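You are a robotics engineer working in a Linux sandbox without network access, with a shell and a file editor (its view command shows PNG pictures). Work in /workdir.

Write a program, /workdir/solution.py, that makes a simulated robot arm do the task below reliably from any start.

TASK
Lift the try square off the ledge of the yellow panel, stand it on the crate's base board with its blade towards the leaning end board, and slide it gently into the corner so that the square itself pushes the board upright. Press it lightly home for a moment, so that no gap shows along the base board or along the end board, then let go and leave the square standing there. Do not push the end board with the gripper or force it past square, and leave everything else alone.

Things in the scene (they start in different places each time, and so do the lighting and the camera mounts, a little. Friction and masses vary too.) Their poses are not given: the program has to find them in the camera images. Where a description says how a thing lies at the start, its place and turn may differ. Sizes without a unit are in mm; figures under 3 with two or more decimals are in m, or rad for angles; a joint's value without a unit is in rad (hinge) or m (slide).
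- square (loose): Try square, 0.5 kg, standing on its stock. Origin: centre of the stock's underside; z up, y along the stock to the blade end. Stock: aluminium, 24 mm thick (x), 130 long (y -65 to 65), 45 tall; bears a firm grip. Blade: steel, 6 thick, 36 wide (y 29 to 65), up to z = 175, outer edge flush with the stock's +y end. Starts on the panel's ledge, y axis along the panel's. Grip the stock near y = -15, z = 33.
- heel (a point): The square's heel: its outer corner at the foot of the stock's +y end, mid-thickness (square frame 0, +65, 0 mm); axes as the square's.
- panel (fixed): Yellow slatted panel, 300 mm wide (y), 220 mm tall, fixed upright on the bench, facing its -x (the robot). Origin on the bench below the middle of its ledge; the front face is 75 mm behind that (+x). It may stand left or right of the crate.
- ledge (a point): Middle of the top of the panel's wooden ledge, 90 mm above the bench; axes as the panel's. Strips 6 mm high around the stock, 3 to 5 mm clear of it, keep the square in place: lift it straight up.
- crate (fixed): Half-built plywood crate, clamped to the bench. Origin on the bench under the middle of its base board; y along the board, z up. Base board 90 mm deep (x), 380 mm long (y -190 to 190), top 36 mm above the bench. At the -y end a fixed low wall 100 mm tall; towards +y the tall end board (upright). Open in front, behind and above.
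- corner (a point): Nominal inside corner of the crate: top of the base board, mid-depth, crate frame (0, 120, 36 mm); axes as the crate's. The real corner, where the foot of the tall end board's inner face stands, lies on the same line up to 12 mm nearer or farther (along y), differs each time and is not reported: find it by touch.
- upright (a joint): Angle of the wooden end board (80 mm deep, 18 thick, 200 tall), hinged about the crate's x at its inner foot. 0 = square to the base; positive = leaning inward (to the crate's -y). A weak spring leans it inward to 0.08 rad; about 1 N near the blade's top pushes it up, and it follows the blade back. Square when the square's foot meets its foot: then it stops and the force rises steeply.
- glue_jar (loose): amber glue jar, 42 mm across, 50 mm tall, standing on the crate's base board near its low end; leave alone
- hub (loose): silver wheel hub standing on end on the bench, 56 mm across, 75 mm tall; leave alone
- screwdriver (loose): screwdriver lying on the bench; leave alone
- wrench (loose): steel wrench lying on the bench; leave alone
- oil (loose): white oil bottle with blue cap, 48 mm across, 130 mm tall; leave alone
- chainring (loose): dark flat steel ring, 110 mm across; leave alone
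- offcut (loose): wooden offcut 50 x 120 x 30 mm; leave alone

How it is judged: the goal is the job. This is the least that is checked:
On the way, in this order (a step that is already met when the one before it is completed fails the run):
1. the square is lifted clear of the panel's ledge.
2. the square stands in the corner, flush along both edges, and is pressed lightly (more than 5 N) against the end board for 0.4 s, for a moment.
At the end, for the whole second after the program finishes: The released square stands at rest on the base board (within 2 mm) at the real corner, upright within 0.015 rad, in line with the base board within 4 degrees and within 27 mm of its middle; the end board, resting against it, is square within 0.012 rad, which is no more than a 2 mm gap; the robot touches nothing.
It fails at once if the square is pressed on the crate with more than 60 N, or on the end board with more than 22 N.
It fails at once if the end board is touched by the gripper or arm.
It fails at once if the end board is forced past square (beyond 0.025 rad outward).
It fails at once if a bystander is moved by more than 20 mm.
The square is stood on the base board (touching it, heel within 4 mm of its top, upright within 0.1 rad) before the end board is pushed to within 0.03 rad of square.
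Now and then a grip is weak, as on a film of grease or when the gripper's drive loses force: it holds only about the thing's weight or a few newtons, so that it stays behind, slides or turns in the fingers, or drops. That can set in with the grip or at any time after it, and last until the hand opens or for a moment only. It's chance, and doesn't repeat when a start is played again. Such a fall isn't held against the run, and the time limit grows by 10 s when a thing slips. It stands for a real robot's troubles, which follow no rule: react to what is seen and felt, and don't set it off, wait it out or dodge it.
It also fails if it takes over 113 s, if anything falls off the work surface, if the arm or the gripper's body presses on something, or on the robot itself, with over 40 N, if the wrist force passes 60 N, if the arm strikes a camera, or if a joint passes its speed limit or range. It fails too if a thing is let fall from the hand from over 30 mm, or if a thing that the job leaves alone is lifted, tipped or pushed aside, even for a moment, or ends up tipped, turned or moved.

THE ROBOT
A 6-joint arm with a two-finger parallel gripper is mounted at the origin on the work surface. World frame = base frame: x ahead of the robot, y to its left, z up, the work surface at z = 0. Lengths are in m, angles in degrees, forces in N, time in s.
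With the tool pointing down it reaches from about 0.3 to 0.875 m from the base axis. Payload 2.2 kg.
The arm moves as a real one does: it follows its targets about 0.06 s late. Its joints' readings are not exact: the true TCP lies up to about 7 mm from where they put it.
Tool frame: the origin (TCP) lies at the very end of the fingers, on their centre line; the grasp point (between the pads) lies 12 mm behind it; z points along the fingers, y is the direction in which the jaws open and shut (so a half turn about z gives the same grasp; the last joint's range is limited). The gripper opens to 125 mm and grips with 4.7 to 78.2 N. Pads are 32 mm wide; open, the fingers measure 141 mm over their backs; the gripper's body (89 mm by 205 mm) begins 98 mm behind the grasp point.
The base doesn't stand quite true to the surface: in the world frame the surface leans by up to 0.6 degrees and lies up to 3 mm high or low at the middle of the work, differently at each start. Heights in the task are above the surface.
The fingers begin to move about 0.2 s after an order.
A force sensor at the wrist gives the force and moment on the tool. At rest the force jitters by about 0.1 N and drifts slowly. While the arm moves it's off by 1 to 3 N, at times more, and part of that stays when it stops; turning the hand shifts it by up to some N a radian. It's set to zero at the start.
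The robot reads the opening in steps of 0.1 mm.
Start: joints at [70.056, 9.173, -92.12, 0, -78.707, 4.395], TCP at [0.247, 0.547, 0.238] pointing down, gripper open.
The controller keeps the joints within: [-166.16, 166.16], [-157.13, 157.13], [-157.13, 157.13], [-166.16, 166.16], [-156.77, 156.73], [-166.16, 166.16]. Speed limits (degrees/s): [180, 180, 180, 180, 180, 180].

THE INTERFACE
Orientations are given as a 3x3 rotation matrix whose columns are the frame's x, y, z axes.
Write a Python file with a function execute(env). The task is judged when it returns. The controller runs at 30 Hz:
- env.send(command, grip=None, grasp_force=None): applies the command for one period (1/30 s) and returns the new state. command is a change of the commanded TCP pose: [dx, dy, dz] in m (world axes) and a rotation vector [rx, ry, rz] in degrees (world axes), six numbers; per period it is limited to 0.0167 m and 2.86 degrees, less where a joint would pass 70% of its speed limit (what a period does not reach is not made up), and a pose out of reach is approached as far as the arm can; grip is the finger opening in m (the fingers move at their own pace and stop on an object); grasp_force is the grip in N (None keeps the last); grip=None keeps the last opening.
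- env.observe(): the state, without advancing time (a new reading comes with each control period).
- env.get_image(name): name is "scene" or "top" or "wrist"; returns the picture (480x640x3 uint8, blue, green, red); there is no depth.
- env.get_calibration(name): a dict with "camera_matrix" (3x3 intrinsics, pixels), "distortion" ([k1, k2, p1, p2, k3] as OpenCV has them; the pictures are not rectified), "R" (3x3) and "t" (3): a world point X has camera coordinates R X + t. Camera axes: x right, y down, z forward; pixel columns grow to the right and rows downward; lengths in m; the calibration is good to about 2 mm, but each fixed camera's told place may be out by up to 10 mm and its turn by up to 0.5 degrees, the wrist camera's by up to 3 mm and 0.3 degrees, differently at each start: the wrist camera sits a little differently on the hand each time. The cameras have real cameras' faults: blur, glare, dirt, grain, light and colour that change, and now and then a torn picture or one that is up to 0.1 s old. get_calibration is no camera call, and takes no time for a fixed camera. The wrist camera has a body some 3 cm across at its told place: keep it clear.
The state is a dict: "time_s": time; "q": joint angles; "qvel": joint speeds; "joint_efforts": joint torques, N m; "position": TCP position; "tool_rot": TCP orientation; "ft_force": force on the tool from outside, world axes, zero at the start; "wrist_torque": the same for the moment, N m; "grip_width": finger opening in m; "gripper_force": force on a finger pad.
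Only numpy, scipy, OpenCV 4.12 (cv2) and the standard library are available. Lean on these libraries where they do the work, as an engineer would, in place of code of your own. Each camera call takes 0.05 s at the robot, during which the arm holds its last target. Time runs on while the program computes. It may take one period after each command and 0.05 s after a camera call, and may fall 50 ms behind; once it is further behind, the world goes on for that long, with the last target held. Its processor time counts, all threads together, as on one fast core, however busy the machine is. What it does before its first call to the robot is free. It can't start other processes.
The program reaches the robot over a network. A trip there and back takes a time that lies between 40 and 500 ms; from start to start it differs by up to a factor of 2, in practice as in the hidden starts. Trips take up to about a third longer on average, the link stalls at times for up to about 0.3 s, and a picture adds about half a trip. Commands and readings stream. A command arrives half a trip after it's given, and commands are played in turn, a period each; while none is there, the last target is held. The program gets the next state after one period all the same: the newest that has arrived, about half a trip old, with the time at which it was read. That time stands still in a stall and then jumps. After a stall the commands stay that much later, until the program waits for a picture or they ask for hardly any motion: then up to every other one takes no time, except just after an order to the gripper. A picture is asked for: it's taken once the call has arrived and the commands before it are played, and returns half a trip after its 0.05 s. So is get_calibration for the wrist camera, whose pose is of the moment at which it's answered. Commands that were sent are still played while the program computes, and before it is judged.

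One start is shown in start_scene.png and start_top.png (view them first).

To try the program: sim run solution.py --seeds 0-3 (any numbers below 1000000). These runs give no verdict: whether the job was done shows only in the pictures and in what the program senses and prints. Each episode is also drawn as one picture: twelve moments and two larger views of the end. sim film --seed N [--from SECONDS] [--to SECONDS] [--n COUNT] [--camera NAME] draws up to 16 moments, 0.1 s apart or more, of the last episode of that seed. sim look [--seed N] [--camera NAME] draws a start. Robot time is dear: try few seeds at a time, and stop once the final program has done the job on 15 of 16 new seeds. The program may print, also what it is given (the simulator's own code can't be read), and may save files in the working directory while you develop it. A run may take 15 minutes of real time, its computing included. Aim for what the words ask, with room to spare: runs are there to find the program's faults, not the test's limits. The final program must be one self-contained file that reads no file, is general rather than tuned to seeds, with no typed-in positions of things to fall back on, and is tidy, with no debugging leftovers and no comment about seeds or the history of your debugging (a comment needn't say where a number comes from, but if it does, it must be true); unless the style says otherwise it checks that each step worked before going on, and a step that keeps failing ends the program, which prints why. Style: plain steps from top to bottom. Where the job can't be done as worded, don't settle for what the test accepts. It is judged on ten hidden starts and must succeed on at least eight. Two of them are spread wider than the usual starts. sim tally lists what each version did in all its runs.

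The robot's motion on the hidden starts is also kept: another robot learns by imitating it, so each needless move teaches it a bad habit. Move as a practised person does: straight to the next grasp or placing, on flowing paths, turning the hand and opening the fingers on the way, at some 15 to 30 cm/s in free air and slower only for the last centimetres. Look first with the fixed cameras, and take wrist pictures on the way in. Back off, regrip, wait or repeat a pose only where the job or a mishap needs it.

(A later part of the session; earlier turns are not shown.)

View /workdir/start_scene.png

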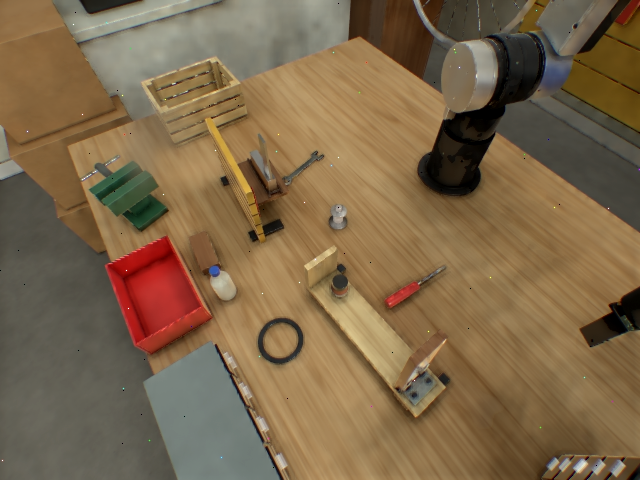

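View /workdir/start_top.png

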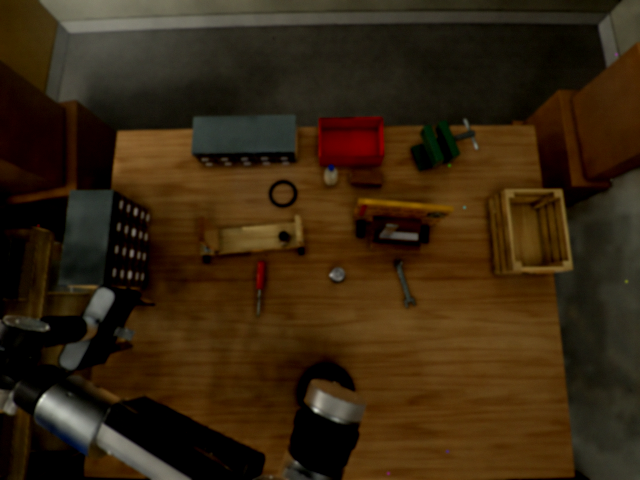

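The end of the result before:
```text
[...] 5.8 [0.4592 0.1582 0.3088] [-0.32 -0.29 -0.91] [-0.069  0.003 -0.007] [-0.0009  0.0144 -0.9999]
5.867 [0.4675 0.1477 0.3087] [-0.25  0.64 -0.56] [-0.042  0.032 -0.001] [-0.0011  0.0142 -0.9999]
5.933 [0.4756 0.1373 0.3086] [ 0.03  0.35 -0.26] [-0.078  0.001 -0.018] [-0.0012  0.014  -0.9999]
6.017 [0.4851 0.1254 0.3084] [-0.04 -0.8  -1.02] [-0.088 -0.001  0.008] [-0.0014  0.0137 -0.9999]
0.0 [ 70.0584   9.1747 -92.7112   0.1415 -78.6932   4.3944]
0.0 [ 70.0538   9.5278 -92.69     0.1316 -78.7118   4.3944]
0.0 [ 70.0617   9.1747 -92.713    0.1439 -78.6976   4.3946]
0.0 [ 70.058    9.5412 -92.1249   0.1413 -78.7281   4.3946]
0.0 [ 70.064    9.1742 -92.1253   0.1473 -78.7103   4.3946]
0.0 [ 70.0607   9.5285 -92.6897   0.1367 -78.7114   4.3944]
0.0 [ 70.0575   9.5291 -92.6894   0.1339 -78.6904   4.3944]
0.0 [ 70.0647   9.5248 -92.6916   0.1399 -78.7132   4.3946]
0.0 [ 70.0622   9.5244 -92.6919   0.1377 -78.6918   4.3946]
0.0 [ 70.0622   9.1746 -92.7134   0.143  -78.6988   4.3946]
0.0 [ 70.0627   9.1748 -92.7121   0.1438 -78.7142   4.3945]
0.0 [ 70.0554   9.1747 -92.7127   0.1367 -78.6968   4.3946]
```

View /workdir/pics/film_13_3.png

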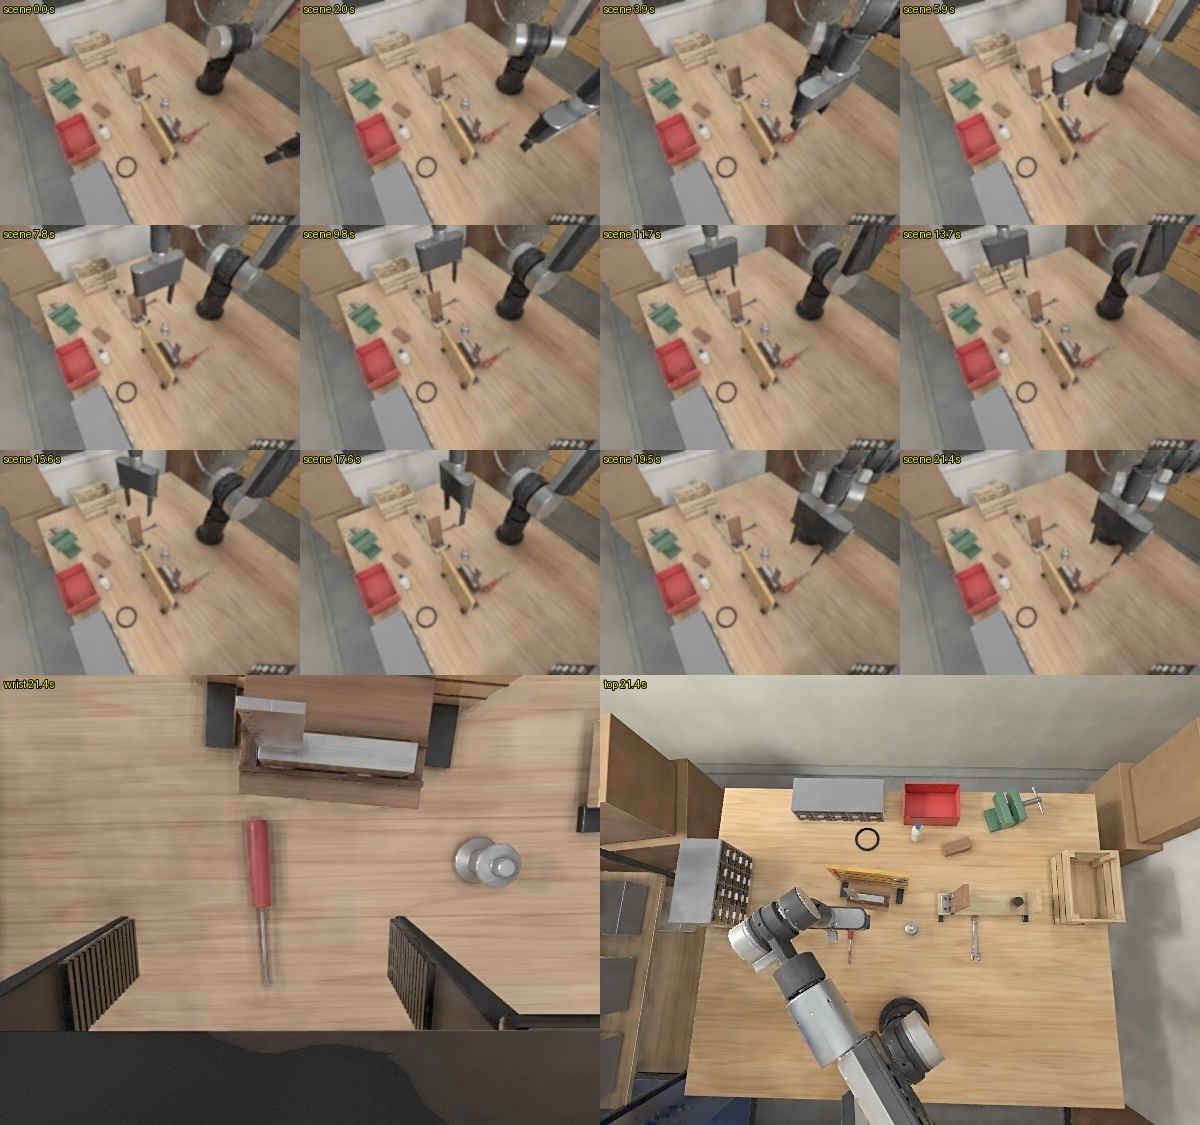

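```bash
cd /workdir; cat > tri.py <<'E'
import pickle,cv2,numpy as np
np.set_printoptions(precision=1,suppress=True,linewidth=200)
out,log=pickle.load(open('d/fly.pkl','rb'))
W=out[2:]
def up(i,x,y,w=240,h=320): return cv2.resize(W[i][1][y:y+h,x:x+w],None,fx=3,fy=3,interpolation=cv2.INTER_CUBIC)
cv2.imwrite('pics/z.png',np.vstack([np.hstack([up(1,310,80),up(2,210,0),up(3,250,0)]),np.hstack([up(6,80,40),up(7,260,60),up(8,220,0)])]))
E
python3 tri.py
```

View /workdir/pics/z.png

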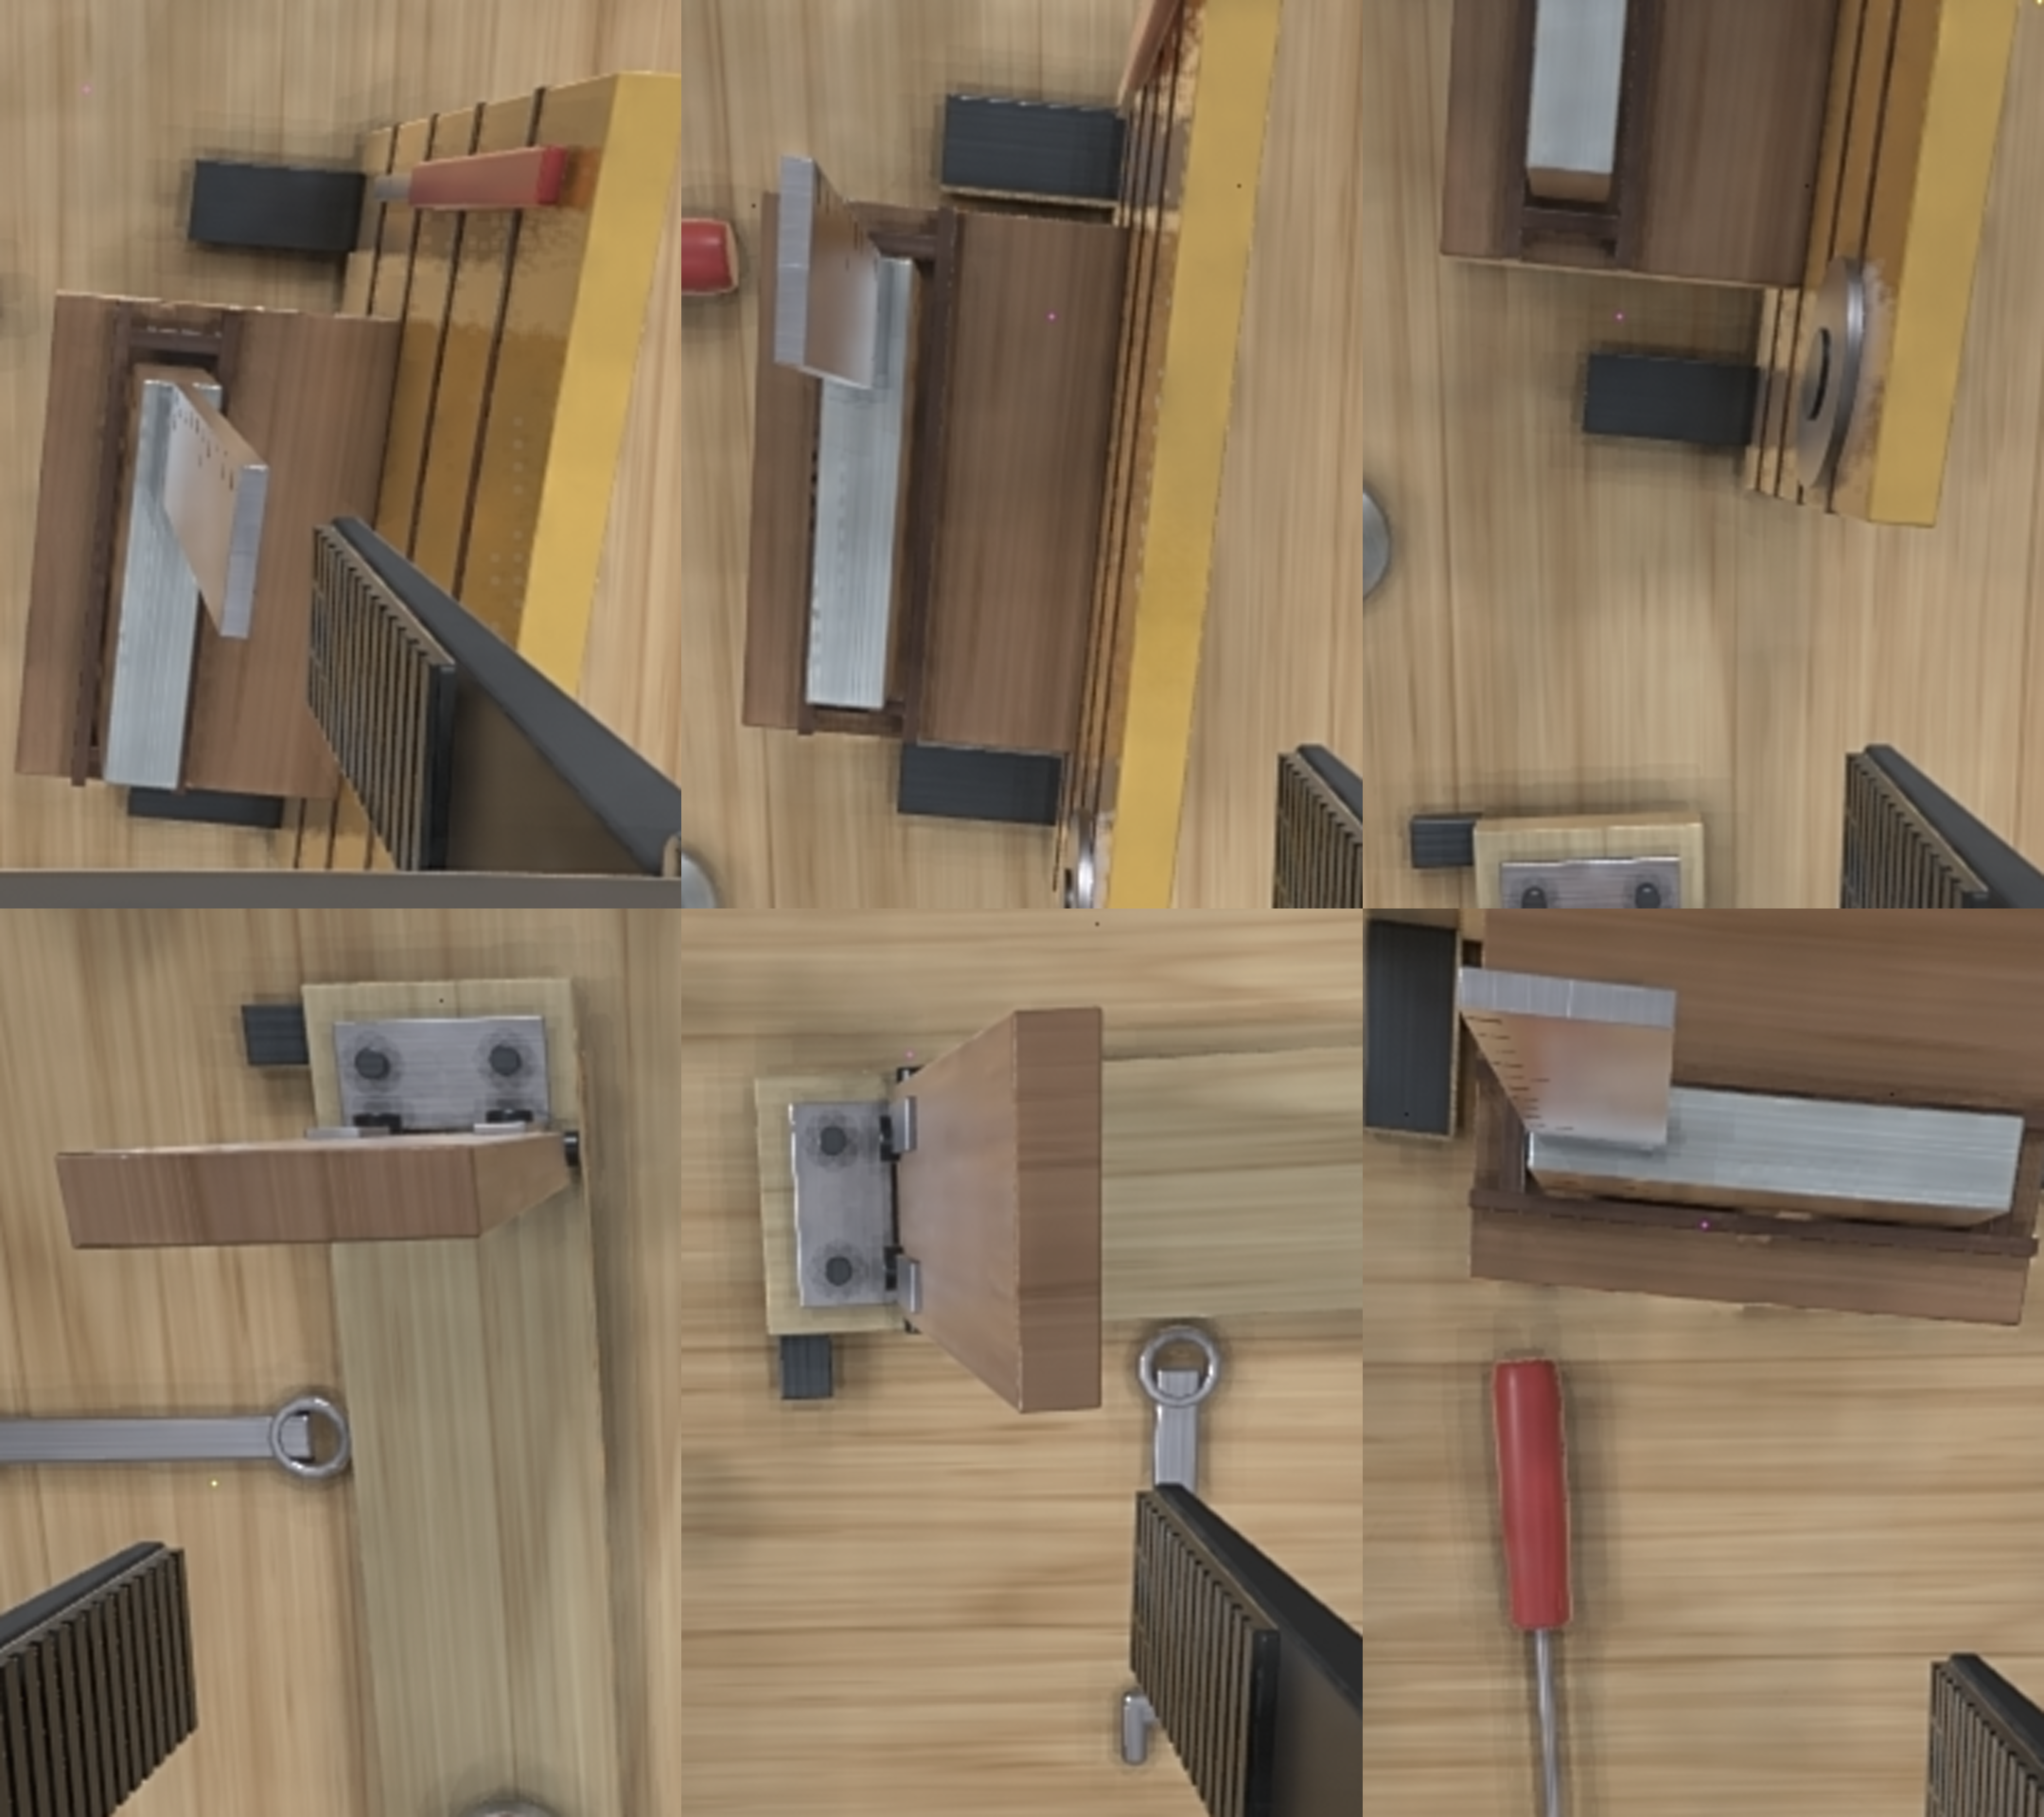

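```bash
cd /workdir; cat > tri.py <<'E'
import pickle,cv2,numpy as np
from scipy.optimize import least_squares
from scipy.spatial.transform import Rotation as Ro
np.set_printoptions(precision=1,suppress=True,linewidth=200)
out,log=pickle.load(open('d/fly.pkl','rb'))
W=out[2:]
org={1:(310,80,0,0),2:(210,0,1,0),3:(250,0,2,0),6:(80,40,0,1),7:(260,60,1,1),8:(220,0,2,1)}
def ray(i,u,v):
    x,y,c,r=org[i];k=2160/2044
    p=np.array([[x+(u*k-720*c)/3-.5,y+(v*k-960*r)/3-.5]]);cal=W[i][2]
    n=cv2.undistortPoints(p[None],cal['camera_matrix'],cal['distortion'])[0,0]
    return -cal['R'].T@cal['t']*1000,cal['R'].T@np.r_[n,1]
def fit(pts,x0):
    def res(x):
        R=Ro.from_rotvec(x[3:]).as_matrix();o=[]
        for i,u,v,P in pts:
            C,d=ray(i,u,v);w=R@np.array(P)+x[:3]-C;o+=list(w-d*(w@d)/(d@d))
        return o
    s=least_squares(res,x0);print(s.x[:3],np.degrees(s.x[3:]),np.abs(s.fun).max());return s.x
def bp(x,i,u,v,z):
    R=Ro.from_rotvec(x[3:]).as_matrix();C,d=ray(i,u,v);C=R.T@(C-x[:3]);d=R.T@d;return C+d*(z-C[2])/d[2]
def tri(x,*obs):
    R=Ro.from_rotvec(x[3:]).as_matrix();A=0;b=0
    for o in obs:
        C,d=ray(*o);C=R.T@(C-x[:3]);d=R.T@d;M=np.eye(3)-np.outer(d,d)/(d@d);A=A+M;b=b+M@C
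    return np.linalg.solve(A,b)
x=fit([(1,243,464,(-3,65,265)),(1,268,467,(3,65,265)),(1,221,636,(-3,29,265)),(1,247,638,(3,29,265)),(1,104,781,(-12,-65,135)),(1,179,787,(12,-65,135)),(1,145,380,(-12,65,135)),(1,220,386,(12,65,135)),
(2,781,156,(-3,65,265)),(2,813,158,(3,65,265)),(2,776,362,(-3,29,265)),(2,804,364,(3,29,265)),(2,807,703,(-12,-65,135)),(2,881,708,(12,-65,135)),(2,912,260,(12,65,135)),
(3,1527,166,(-12,-65,135)),(3,1612,172,(12,-65,135)),(8,1676,991,(3,29,265)),(8,1674,1028,(-3,29,265)),(8,2023,1117,(12,-65,135)),(8,2012,1210,(-12,-65,135))],[480,130,0,0,0,0])
print('ledge',tri(x,(1,57,292),(2,763,193),(8,1471,1275)),tri(x,(1,16,772),(2,743,723),(3,1441,254),(8,2019,1324)),tri(x,(1,401,319),(2,1124,226)),bp(x,3,1803,288,90))
print('foot',tri(x,(1,196,160),(2,947,94)),tri(x,(1,189,238),(2,941,185)),tri(x,(2,897,812),(3,1583,431)),bp(x,3,1588,352,12),bp(x,3,1750,444,12))
print('top',bp(x,1,617,72,220),bp(x,3,1871,521,220),bp(x,3,1934,525,220),bp(x,2,1200,10,220),bp(x,2,1280,10,220))
print('strip',bp(x,2,940,208,96),bp(x,2,955,209,96),bp(x,2,799,733,96),bp(x,2,811,734,96),bp(x,3,1525,206,96),bp(x,3,1525,225,96))
x=fit([(6,303,985,(-45,190,36)),(6,570,979,(45,190,36)),(7,769,1334,(-45,190,36)),(7,756,1079,(45,190,36)),(3,1476,828,(-45,190,36)),(3,1702,823,(45,190,36))],[470,-280,0,0,0,0])
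x[3:5]=0;x[5]=np.radians(1.8);x[:3]+=np.array([0,0,0])
a=tri(x*0,(6,303,985),(7,769,1334),(3,1476,828));b=tri(x*0,(6,570,979),(7,756,1079),(3,1702,823));print(a,b)
x[:3]=(a+b)/2-Ro.from_rotvec(x[3:]).apply([0,190,36])
print('edge',bp(x,6,378,1810,36),bp(x,6,618,1810,36),bp(x,7,1360,1047,36),bp(x,7,1360,1310,36))
print('plate',bp(x,6,334,1022,39),bp(x,6,543,1017,39),bp(x,7,803,1306,39),bp(x,7,793,1104,39),bp(x,7,890,1304,39))
print('clamp',tri(x,(6,243,1005),(7,781,1399),(3,1411,822)),tri(x,(6,247,1065),(7,832,1397),(3,1411,868)))
print('board',tri(x,(6,57,1153),(7,1021,1412)),tri(x,(6,75,1248),(7,1101,1408)),tri(x,(6,473,1146),(7,1016,1010)),tri(x,(6,480,1236),(7,1101,1008)))
print('bolt',tri(x,(6,372,1064),(7,838,1271)),tri(x,(6,506,1061),(7,832,1141)))
E
python3 tri.py
```

```text
[477.6 156.7  -5.2] [ 0.3  0.2 -4.8] 2.4389713650127103
ledge [-37.8  84.4  90.1] [-38.6 -83.9  91.2] [74.2 84.9 89.9] [ 73.4 -84.7  90. ]
foot [ 11.6 133.7  12.8] [ 11.9 104.4  11.9] [  10.2 -134.1   15.5] [   8.4 -104.8   12. ] [  73.4 -133.4   12. ]
top [ 74.9 149.6 220. ] [  74.  -148.5  220. ] [  88.3 -148.3  220. ] [ 74.6 107.  220. ] [ 91.  108.2 220. ]
strip [16.5 83.8 96. ] [21.1 83.9 96. ] [-18.5 -84.9  96. ] [-14.5 -84.9  96. ] [-15.5 -68.9  96. ] [-15.1 -74.2  96. ]
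[ 486.9 -250.2 -123. ] [40.2 -1.7  2.7] 1.9070409584365393
[ 432.4 -130.1   27.1] [ 521.  -127.2   28.7]
edge [ -44.4 -107.3   36. ] [  47. -111.   36.] [ 46.1 -15.4  36. ] [-43.1 -20.6  36. ]
plate [-35.3 177.2  39. ] [ 34.3 177.6  39. ] [-34.5 177.4  39. ] [ 35.1 178.   39. ] [-34.8 146.3  39. ]
clamp [-71.8 187.5  14.8] [-72.3 168.   15.1]
board [-38.5 123.5 240.1] [-39.  106.2 236.7] [ 40.  124.  238.9] [ 39.8 107.1 236.4]
bolt [-22.5 163.8  44.4] [ 21.8 164.3  42.7]
```

```bash
cd /workdir; cat > vis.py <<'E'
import cv2
import numpy as np
from scipy import ndimage, optimize
from scipy.spatial.transform import Rotation

MM = 1e-3
EX, EY, EZ = np.eye(3)


# ------------------------------------------------------------------ models

def turn(rotvec):
    return Rotation.from_rotvec(rotvec).as_matrix()


class Pose:
    """Place and turn of a thing in the world."""

    def __init__(self, p, R):
        self.p, self.R = np.array(p, float), np.array(R, float)

    def at(self, x=0.0, y=0.0, z=0.0):
        return self.p + self.R @ (x, y, z)

    def moved(self, step):
        """This pose after a shift and a rotation vector, both in world axes."""
        return Pose(self.p + step[:3], turn(step[3:6]) @ self.R)

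    @property
    def yaw(self):
        return np.arctan2(-self.R[0, 1], self.R[1, 1])


def box(x, y, z, lean=0.0):
    """A box from its extents in mm, leaning about its lower -y edge: centre, half size, axes."""
    lo, hi = np.array([x, y, z], float).T * MM
    R = turn(lean * EX)
    return lo + R @ (hi - lo) / 2, (hi - lo) / 2, R


class Model:
    """A thing made of boxes, whose edges are cut into short pieces."""

    def __init__(self, boxes, piece=0.02, hidden_by=()):
        self.solids = [np.array(a) for a in zip(*boxes, *hidden_by)]
        rows = []
        for centre, half, R in boxes:
            for i, j, k in ((0, 1, 2), (1, 2, 0), (2, 0, 1)):
                if half[i] < 0.007:
                    continue
                n = max(1, round(2 * half[i] / piece))
                for a in (R[:, j], -R[:, j]):
                    for b in (R[:, k], -R[:, k]):
                        for s in (2 * np.arange(n) + 1) / n - 1:
                            mid = centre + a * half[j] + b * half[k] + R[:, i] * half[i] * s
                            rows.append((mid, R[:, i] * half[i] / n, a, b))
        self.mid, self.half, self.face_a, self.face_b = np.array(rows).transpose(1, 0, 2)

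    def seen_from(self, eye):
        """Middles and half lengths of the pieces that show from a point of the model's frame."""
        ray = eye - self.mid
        ray /= np.linalg.norm(ray, axis=1)[:, None]
        front = np.maximum((ray * self.face_a).sum(1), (ray * self.face_b).sum(1)) > 0
        mid, half, ray = self.mid[front], self.half[front], ray[front]
        centre, size, R = self.solids
        start = (mid[None] - centre[:, None]) @ R
        along = ray[None] @ R + 1e-9
        size = size[:, None] - 0.2 * MM
        t0, t1 = (-size - start) / along, (size - start) / along
        enter, leave = np.minimum(t0, t1).max(2), np.maximum(t0, t1).min(2)
        clear = ~((enter < leave) & (leave > 0)).any(0)
        return mid[clear], half[clear]


def square_boxes(lift=0):
    return [box((-12, 12), (-65, 65), (lift, lift + 45)), box((-3, 3), (29, 65), (lift + 45, lift + 175))]


PANEL_BOXES = [
    box((75, 91), (-150, 150), (0, 220)),       # slatted board
    box((-38, 75), (-85, 85), (78, 90)),        # ledge
    box((10, 116), (105, 135), (0, 12)),        # feet
    box((10, 116), (-135, -105), (0, 12)),
]
BASE_BOXES = [
    box((-45, 45), (-190, 190), (18, 36)),      # base board
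    box((-45, 45), (-190, -178), (36, 136)),    # low wall
    box((-72, -45), (168, 188), (0, 15)),       # clamps
    box((-72, -45), (-188, -168), (0, 15)),
]
END_BOXES = [
    box((-40, 40), (120, 138), (36, 236), lean=0.08),
    box((-35, 35), (145, 177), (36, 39)),       # hinge plate
]
JAR_BOX = box((-15, 15), (-150, -120), (36, 86))
SQUARE = Model(square_boxes(), 0.012)
PANEL = Model(PANEL_BOXES + square_boxes(90))
CRATE = Model(BASE_BOXES + END_BOXES, hidden_by=[JAR_BOX])


# ------------------------------------------------------------------ vision

class View:
    """A rectified picture with its camera, reduced to log brightness and two colour ratios."""

    def __init__(self, image, cal, blind=None):
        self.K, self.R, self.t = cal["camera_matrix"], cal["R"], cal["t"]
        self.eye = -self.R.T @ self.t
        self.image = cv2.undistort(cv2.medianBlur(image, 3), self.K, cal["distortion"])
        b, g, r = cv2.split(np.log(self.image.astype(np.float32) + 0.2 * image.mean() + 2))
        self.colour = cv2.merge([(b + g + r) / 3, 2 * (r - g), 1.5 * (g - b)])
        self.usable = np.zeros(image.shape[:2], bool)
        self.usable[6:-6, 6:-6] = True
        if blind is not None:
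            self.usable &= ~blind

    def project(self, points):
        c = (points @ self.R.T + self.t) @ self.K.T
        return c[..., :2] / np.maximum(c[..., 2:], 1e-3)

    def pieces(self, model, pose):
        mid, half = model.seen_from(pose.R.T @ (self.eye - pose.p))
        return mid @ pose.R.T + pose.p, half @ pose.R.T


def edge_maps(view, slack):
    """For eight edge directions, how much each pixel's surroundings stand out as such an edge."""
    smooth = cv2.GaussianBlur(view.colour, (0, 0), 0.8)
    gx, gy = (cv2.Sobel(smooth, cv2.CV_32F, *d, scale=1 / 8) for d in ((1, 0), (0, 1)))
    xx, xy, yy = (cv2.GaussianBlur(cv2.transform(a, np.ones((1, 3))), (0, 0), 1.0)
                  for a in (gx * gx, gx * gy, gy * gy))
    level = max(float(np.median((xx + yy)[::4, ::4])) * 6, 0.02 ** 2)
    scale = 1 / (xx + yy + level)
    c, s = (yy - xx) * scale, -2 * xy * scale
    maps = []
    for angle in np.arange(8) * np.pi / 4:
        m = np.maximum(c * np.float32(np.cos(angle)) + s * np.float32(np.sin(angle)), 0) ** 2
        m = cv2.dilate(m, np.ones((slack, slack), np.uint8))
        maps.append((m - cv2.blur(m, (31, 31))) * view.usable)
    return np.array(maps)


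def score_grid(view, maps, model, xs, ys, R, z=0.0):
    """How well the model's edges meet the picture's, at each place of a grid and one turn."""
    middle = Pose((xs.mean(), ys.mean(), z), R)
    mid, half = view.pieces(model, middle)
    d = view.project(mid + half) - view.project(mid - half)
    weight = np.linalg.norm(d, axis=1).astype(np.float32)
    direction = np.rint(np.arctan2(d[:, 1], d[:, 0]) * 8 / np.pi).astype(np.int32) % 8
    shift = np.stack(np.meshgrid(xs - xs.mean(), ys - ys.mean(), [0], indexing="ij"), -1).reshape(-1, 3)
    a = np.float32(view.K @ (mid @ view.R.T + view.t).T)
    b = np.float32(view.K @ view.R @ shift.T)
    u, v, w = a[:, None, :] + b[:, :, None]
    _, rows, cols = maps.shape
    u = np.clip(u / w + 0.5, 0, cols - 1).astype(np.int32)
    v = np.clip(v / w + 0.5, 0, rows - 1).astype(np.int32)
    hits = maps.take((direction * rows + v) * cols + u)
    return (hits @ weight).reshape(len(xs), len(ys)) / weight.sum()


def search_bench(views, model):
    """Best place and turn of an upright model on the part of the bench that the arm can reach."""
    step, tile = 0.008, 21
    xs = 0.28 + step * np.arange(3 * tile)
    ys = step * (np.arange(6 * tile) - 3 * tile)
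    yaws = np.radians(np.arange(-32, 33, 4))
    scores = []
    for view, maps in views:
        scores.append(np.array([
            np.block([[score_grid(view, maps, model, x, y, turn(yaw * EZ)) for y in ys.reshape(-1, tile)]
                      for x in xs.reshape(-1, tile)]) for yaw in yaws]))
    total = sum(ndimage.maximum_filter(s, (1, 3, 3)) + 0.1 * s for s in scores)
    k, i, j = np.unravel_index(total.argmax(), total.shape)
    best = total[k, i, j]
    total[:, max(i - 6, 0):i + 7, max(j - 8, 0):j + 9] = 0
    return Pose((xs[i], ys[j], 0), turn(yaws[k] * EZ)), best, total.max(), [s[k,i-1:i+2,j-1:j+2].max() for s in scores]
E
cat > dbg.py <<'E'
import cv2,numpy as np
def draw(view,model,pose,im=None,col=(0,255,0),k=2):
    if im is None:
        im=view.image.astype(float); im=np.clip(im*130/im.mean(),0,255).astype(np.uint8); im=cv2.resize(im,None,fx=k,fy=k,interpolation=cv2.INTER_CUBIC)
    m,h=view.pieces(model,pose)
    for a,b in zip(view.project(m-h*.6),view.project(m+h*.6)):
        if max(np.abs(a).max(),np.abs(b).max())<5000: cv2.line(im,tuple(np.int32(((a+.5)*k-.5)*16)),tuple(np.int32(((b+.5)*k-.5)*16)),col,1,cv2.LINE_AA,4)
    return im
E
cat > t1.py <<'E'
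import pickle,glob,time
from vis import *;from dbg import *
cv2.setNumThreads(1)
np.set_printoptions(precision=3,suppress=True,linewidth=200)
ims=[]
for f in sorted(glob.glob('d/cap*')):
    D=pickle.load(open(f,'rb'));t=time.process_time()
    V=[View(D[n][0],D[n+'_cal']) for n in('scene','top')]
    V=[(v,edge_maps(v,3)) for v in V];t1=time.process_time()
    im=None
    for M in(PANEL,CRATE):
        P,*r=search_bench(V,M);print(f,P.p,round(np.degrees(P.yaw)),np.array(r[:2]),np.array(r[2]),round(t1-t,2),round(time.process_time()-t,2))
        im=draw(V[0][0],M,P,im)
    ims.append(im[160:960,360:1040])
cv2.imwrite('pics/z.png',np.vstack([np.hstack(ims[i:i+4]) for i in range(0,12,4)]))
E
OMP_NUM_THREADS=1 python3 t1.py
```

View /workdir/pics/z.png

```text
Traceback (most recent call last):
  File "/workdir/t1.py", line 9, in <module>
    V=[(v,edge_maps(v,3)) for v in V];t1=time.process_time()
          ~~~~~~~~~^^^^^
  File "/workdir/vis.py", line 129, in edge_maps
    gx, gy = (cv2.Sobel(smooth, cv2.CV_32F, *d, scale=1 / 8) for d in ((1, 0), (0, 1)))
    ^^^^^^
  File "/workdir/vis.py", line 129, in <genexpr>
    gx, gy = (cv2.Sobel(smooth, cv2.CV_32F, *d, scale=1 / 8) for d in ((1, 0), (0, 1)))
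              ~~~~~~~~~^^^^^^^^^^^^^^^^^^^^^^^^^^^^^^^^^^^^^
cv2.error: OpenCV(4.12.0) /io/opencv/modules/imgproc/src/filter.simd.hpp:3096: error: (-213:The function/feature is not implemented) Unsupported combination of buffer format (=22), and destination format (=21) in function 'getLinearColumnFilter'
```

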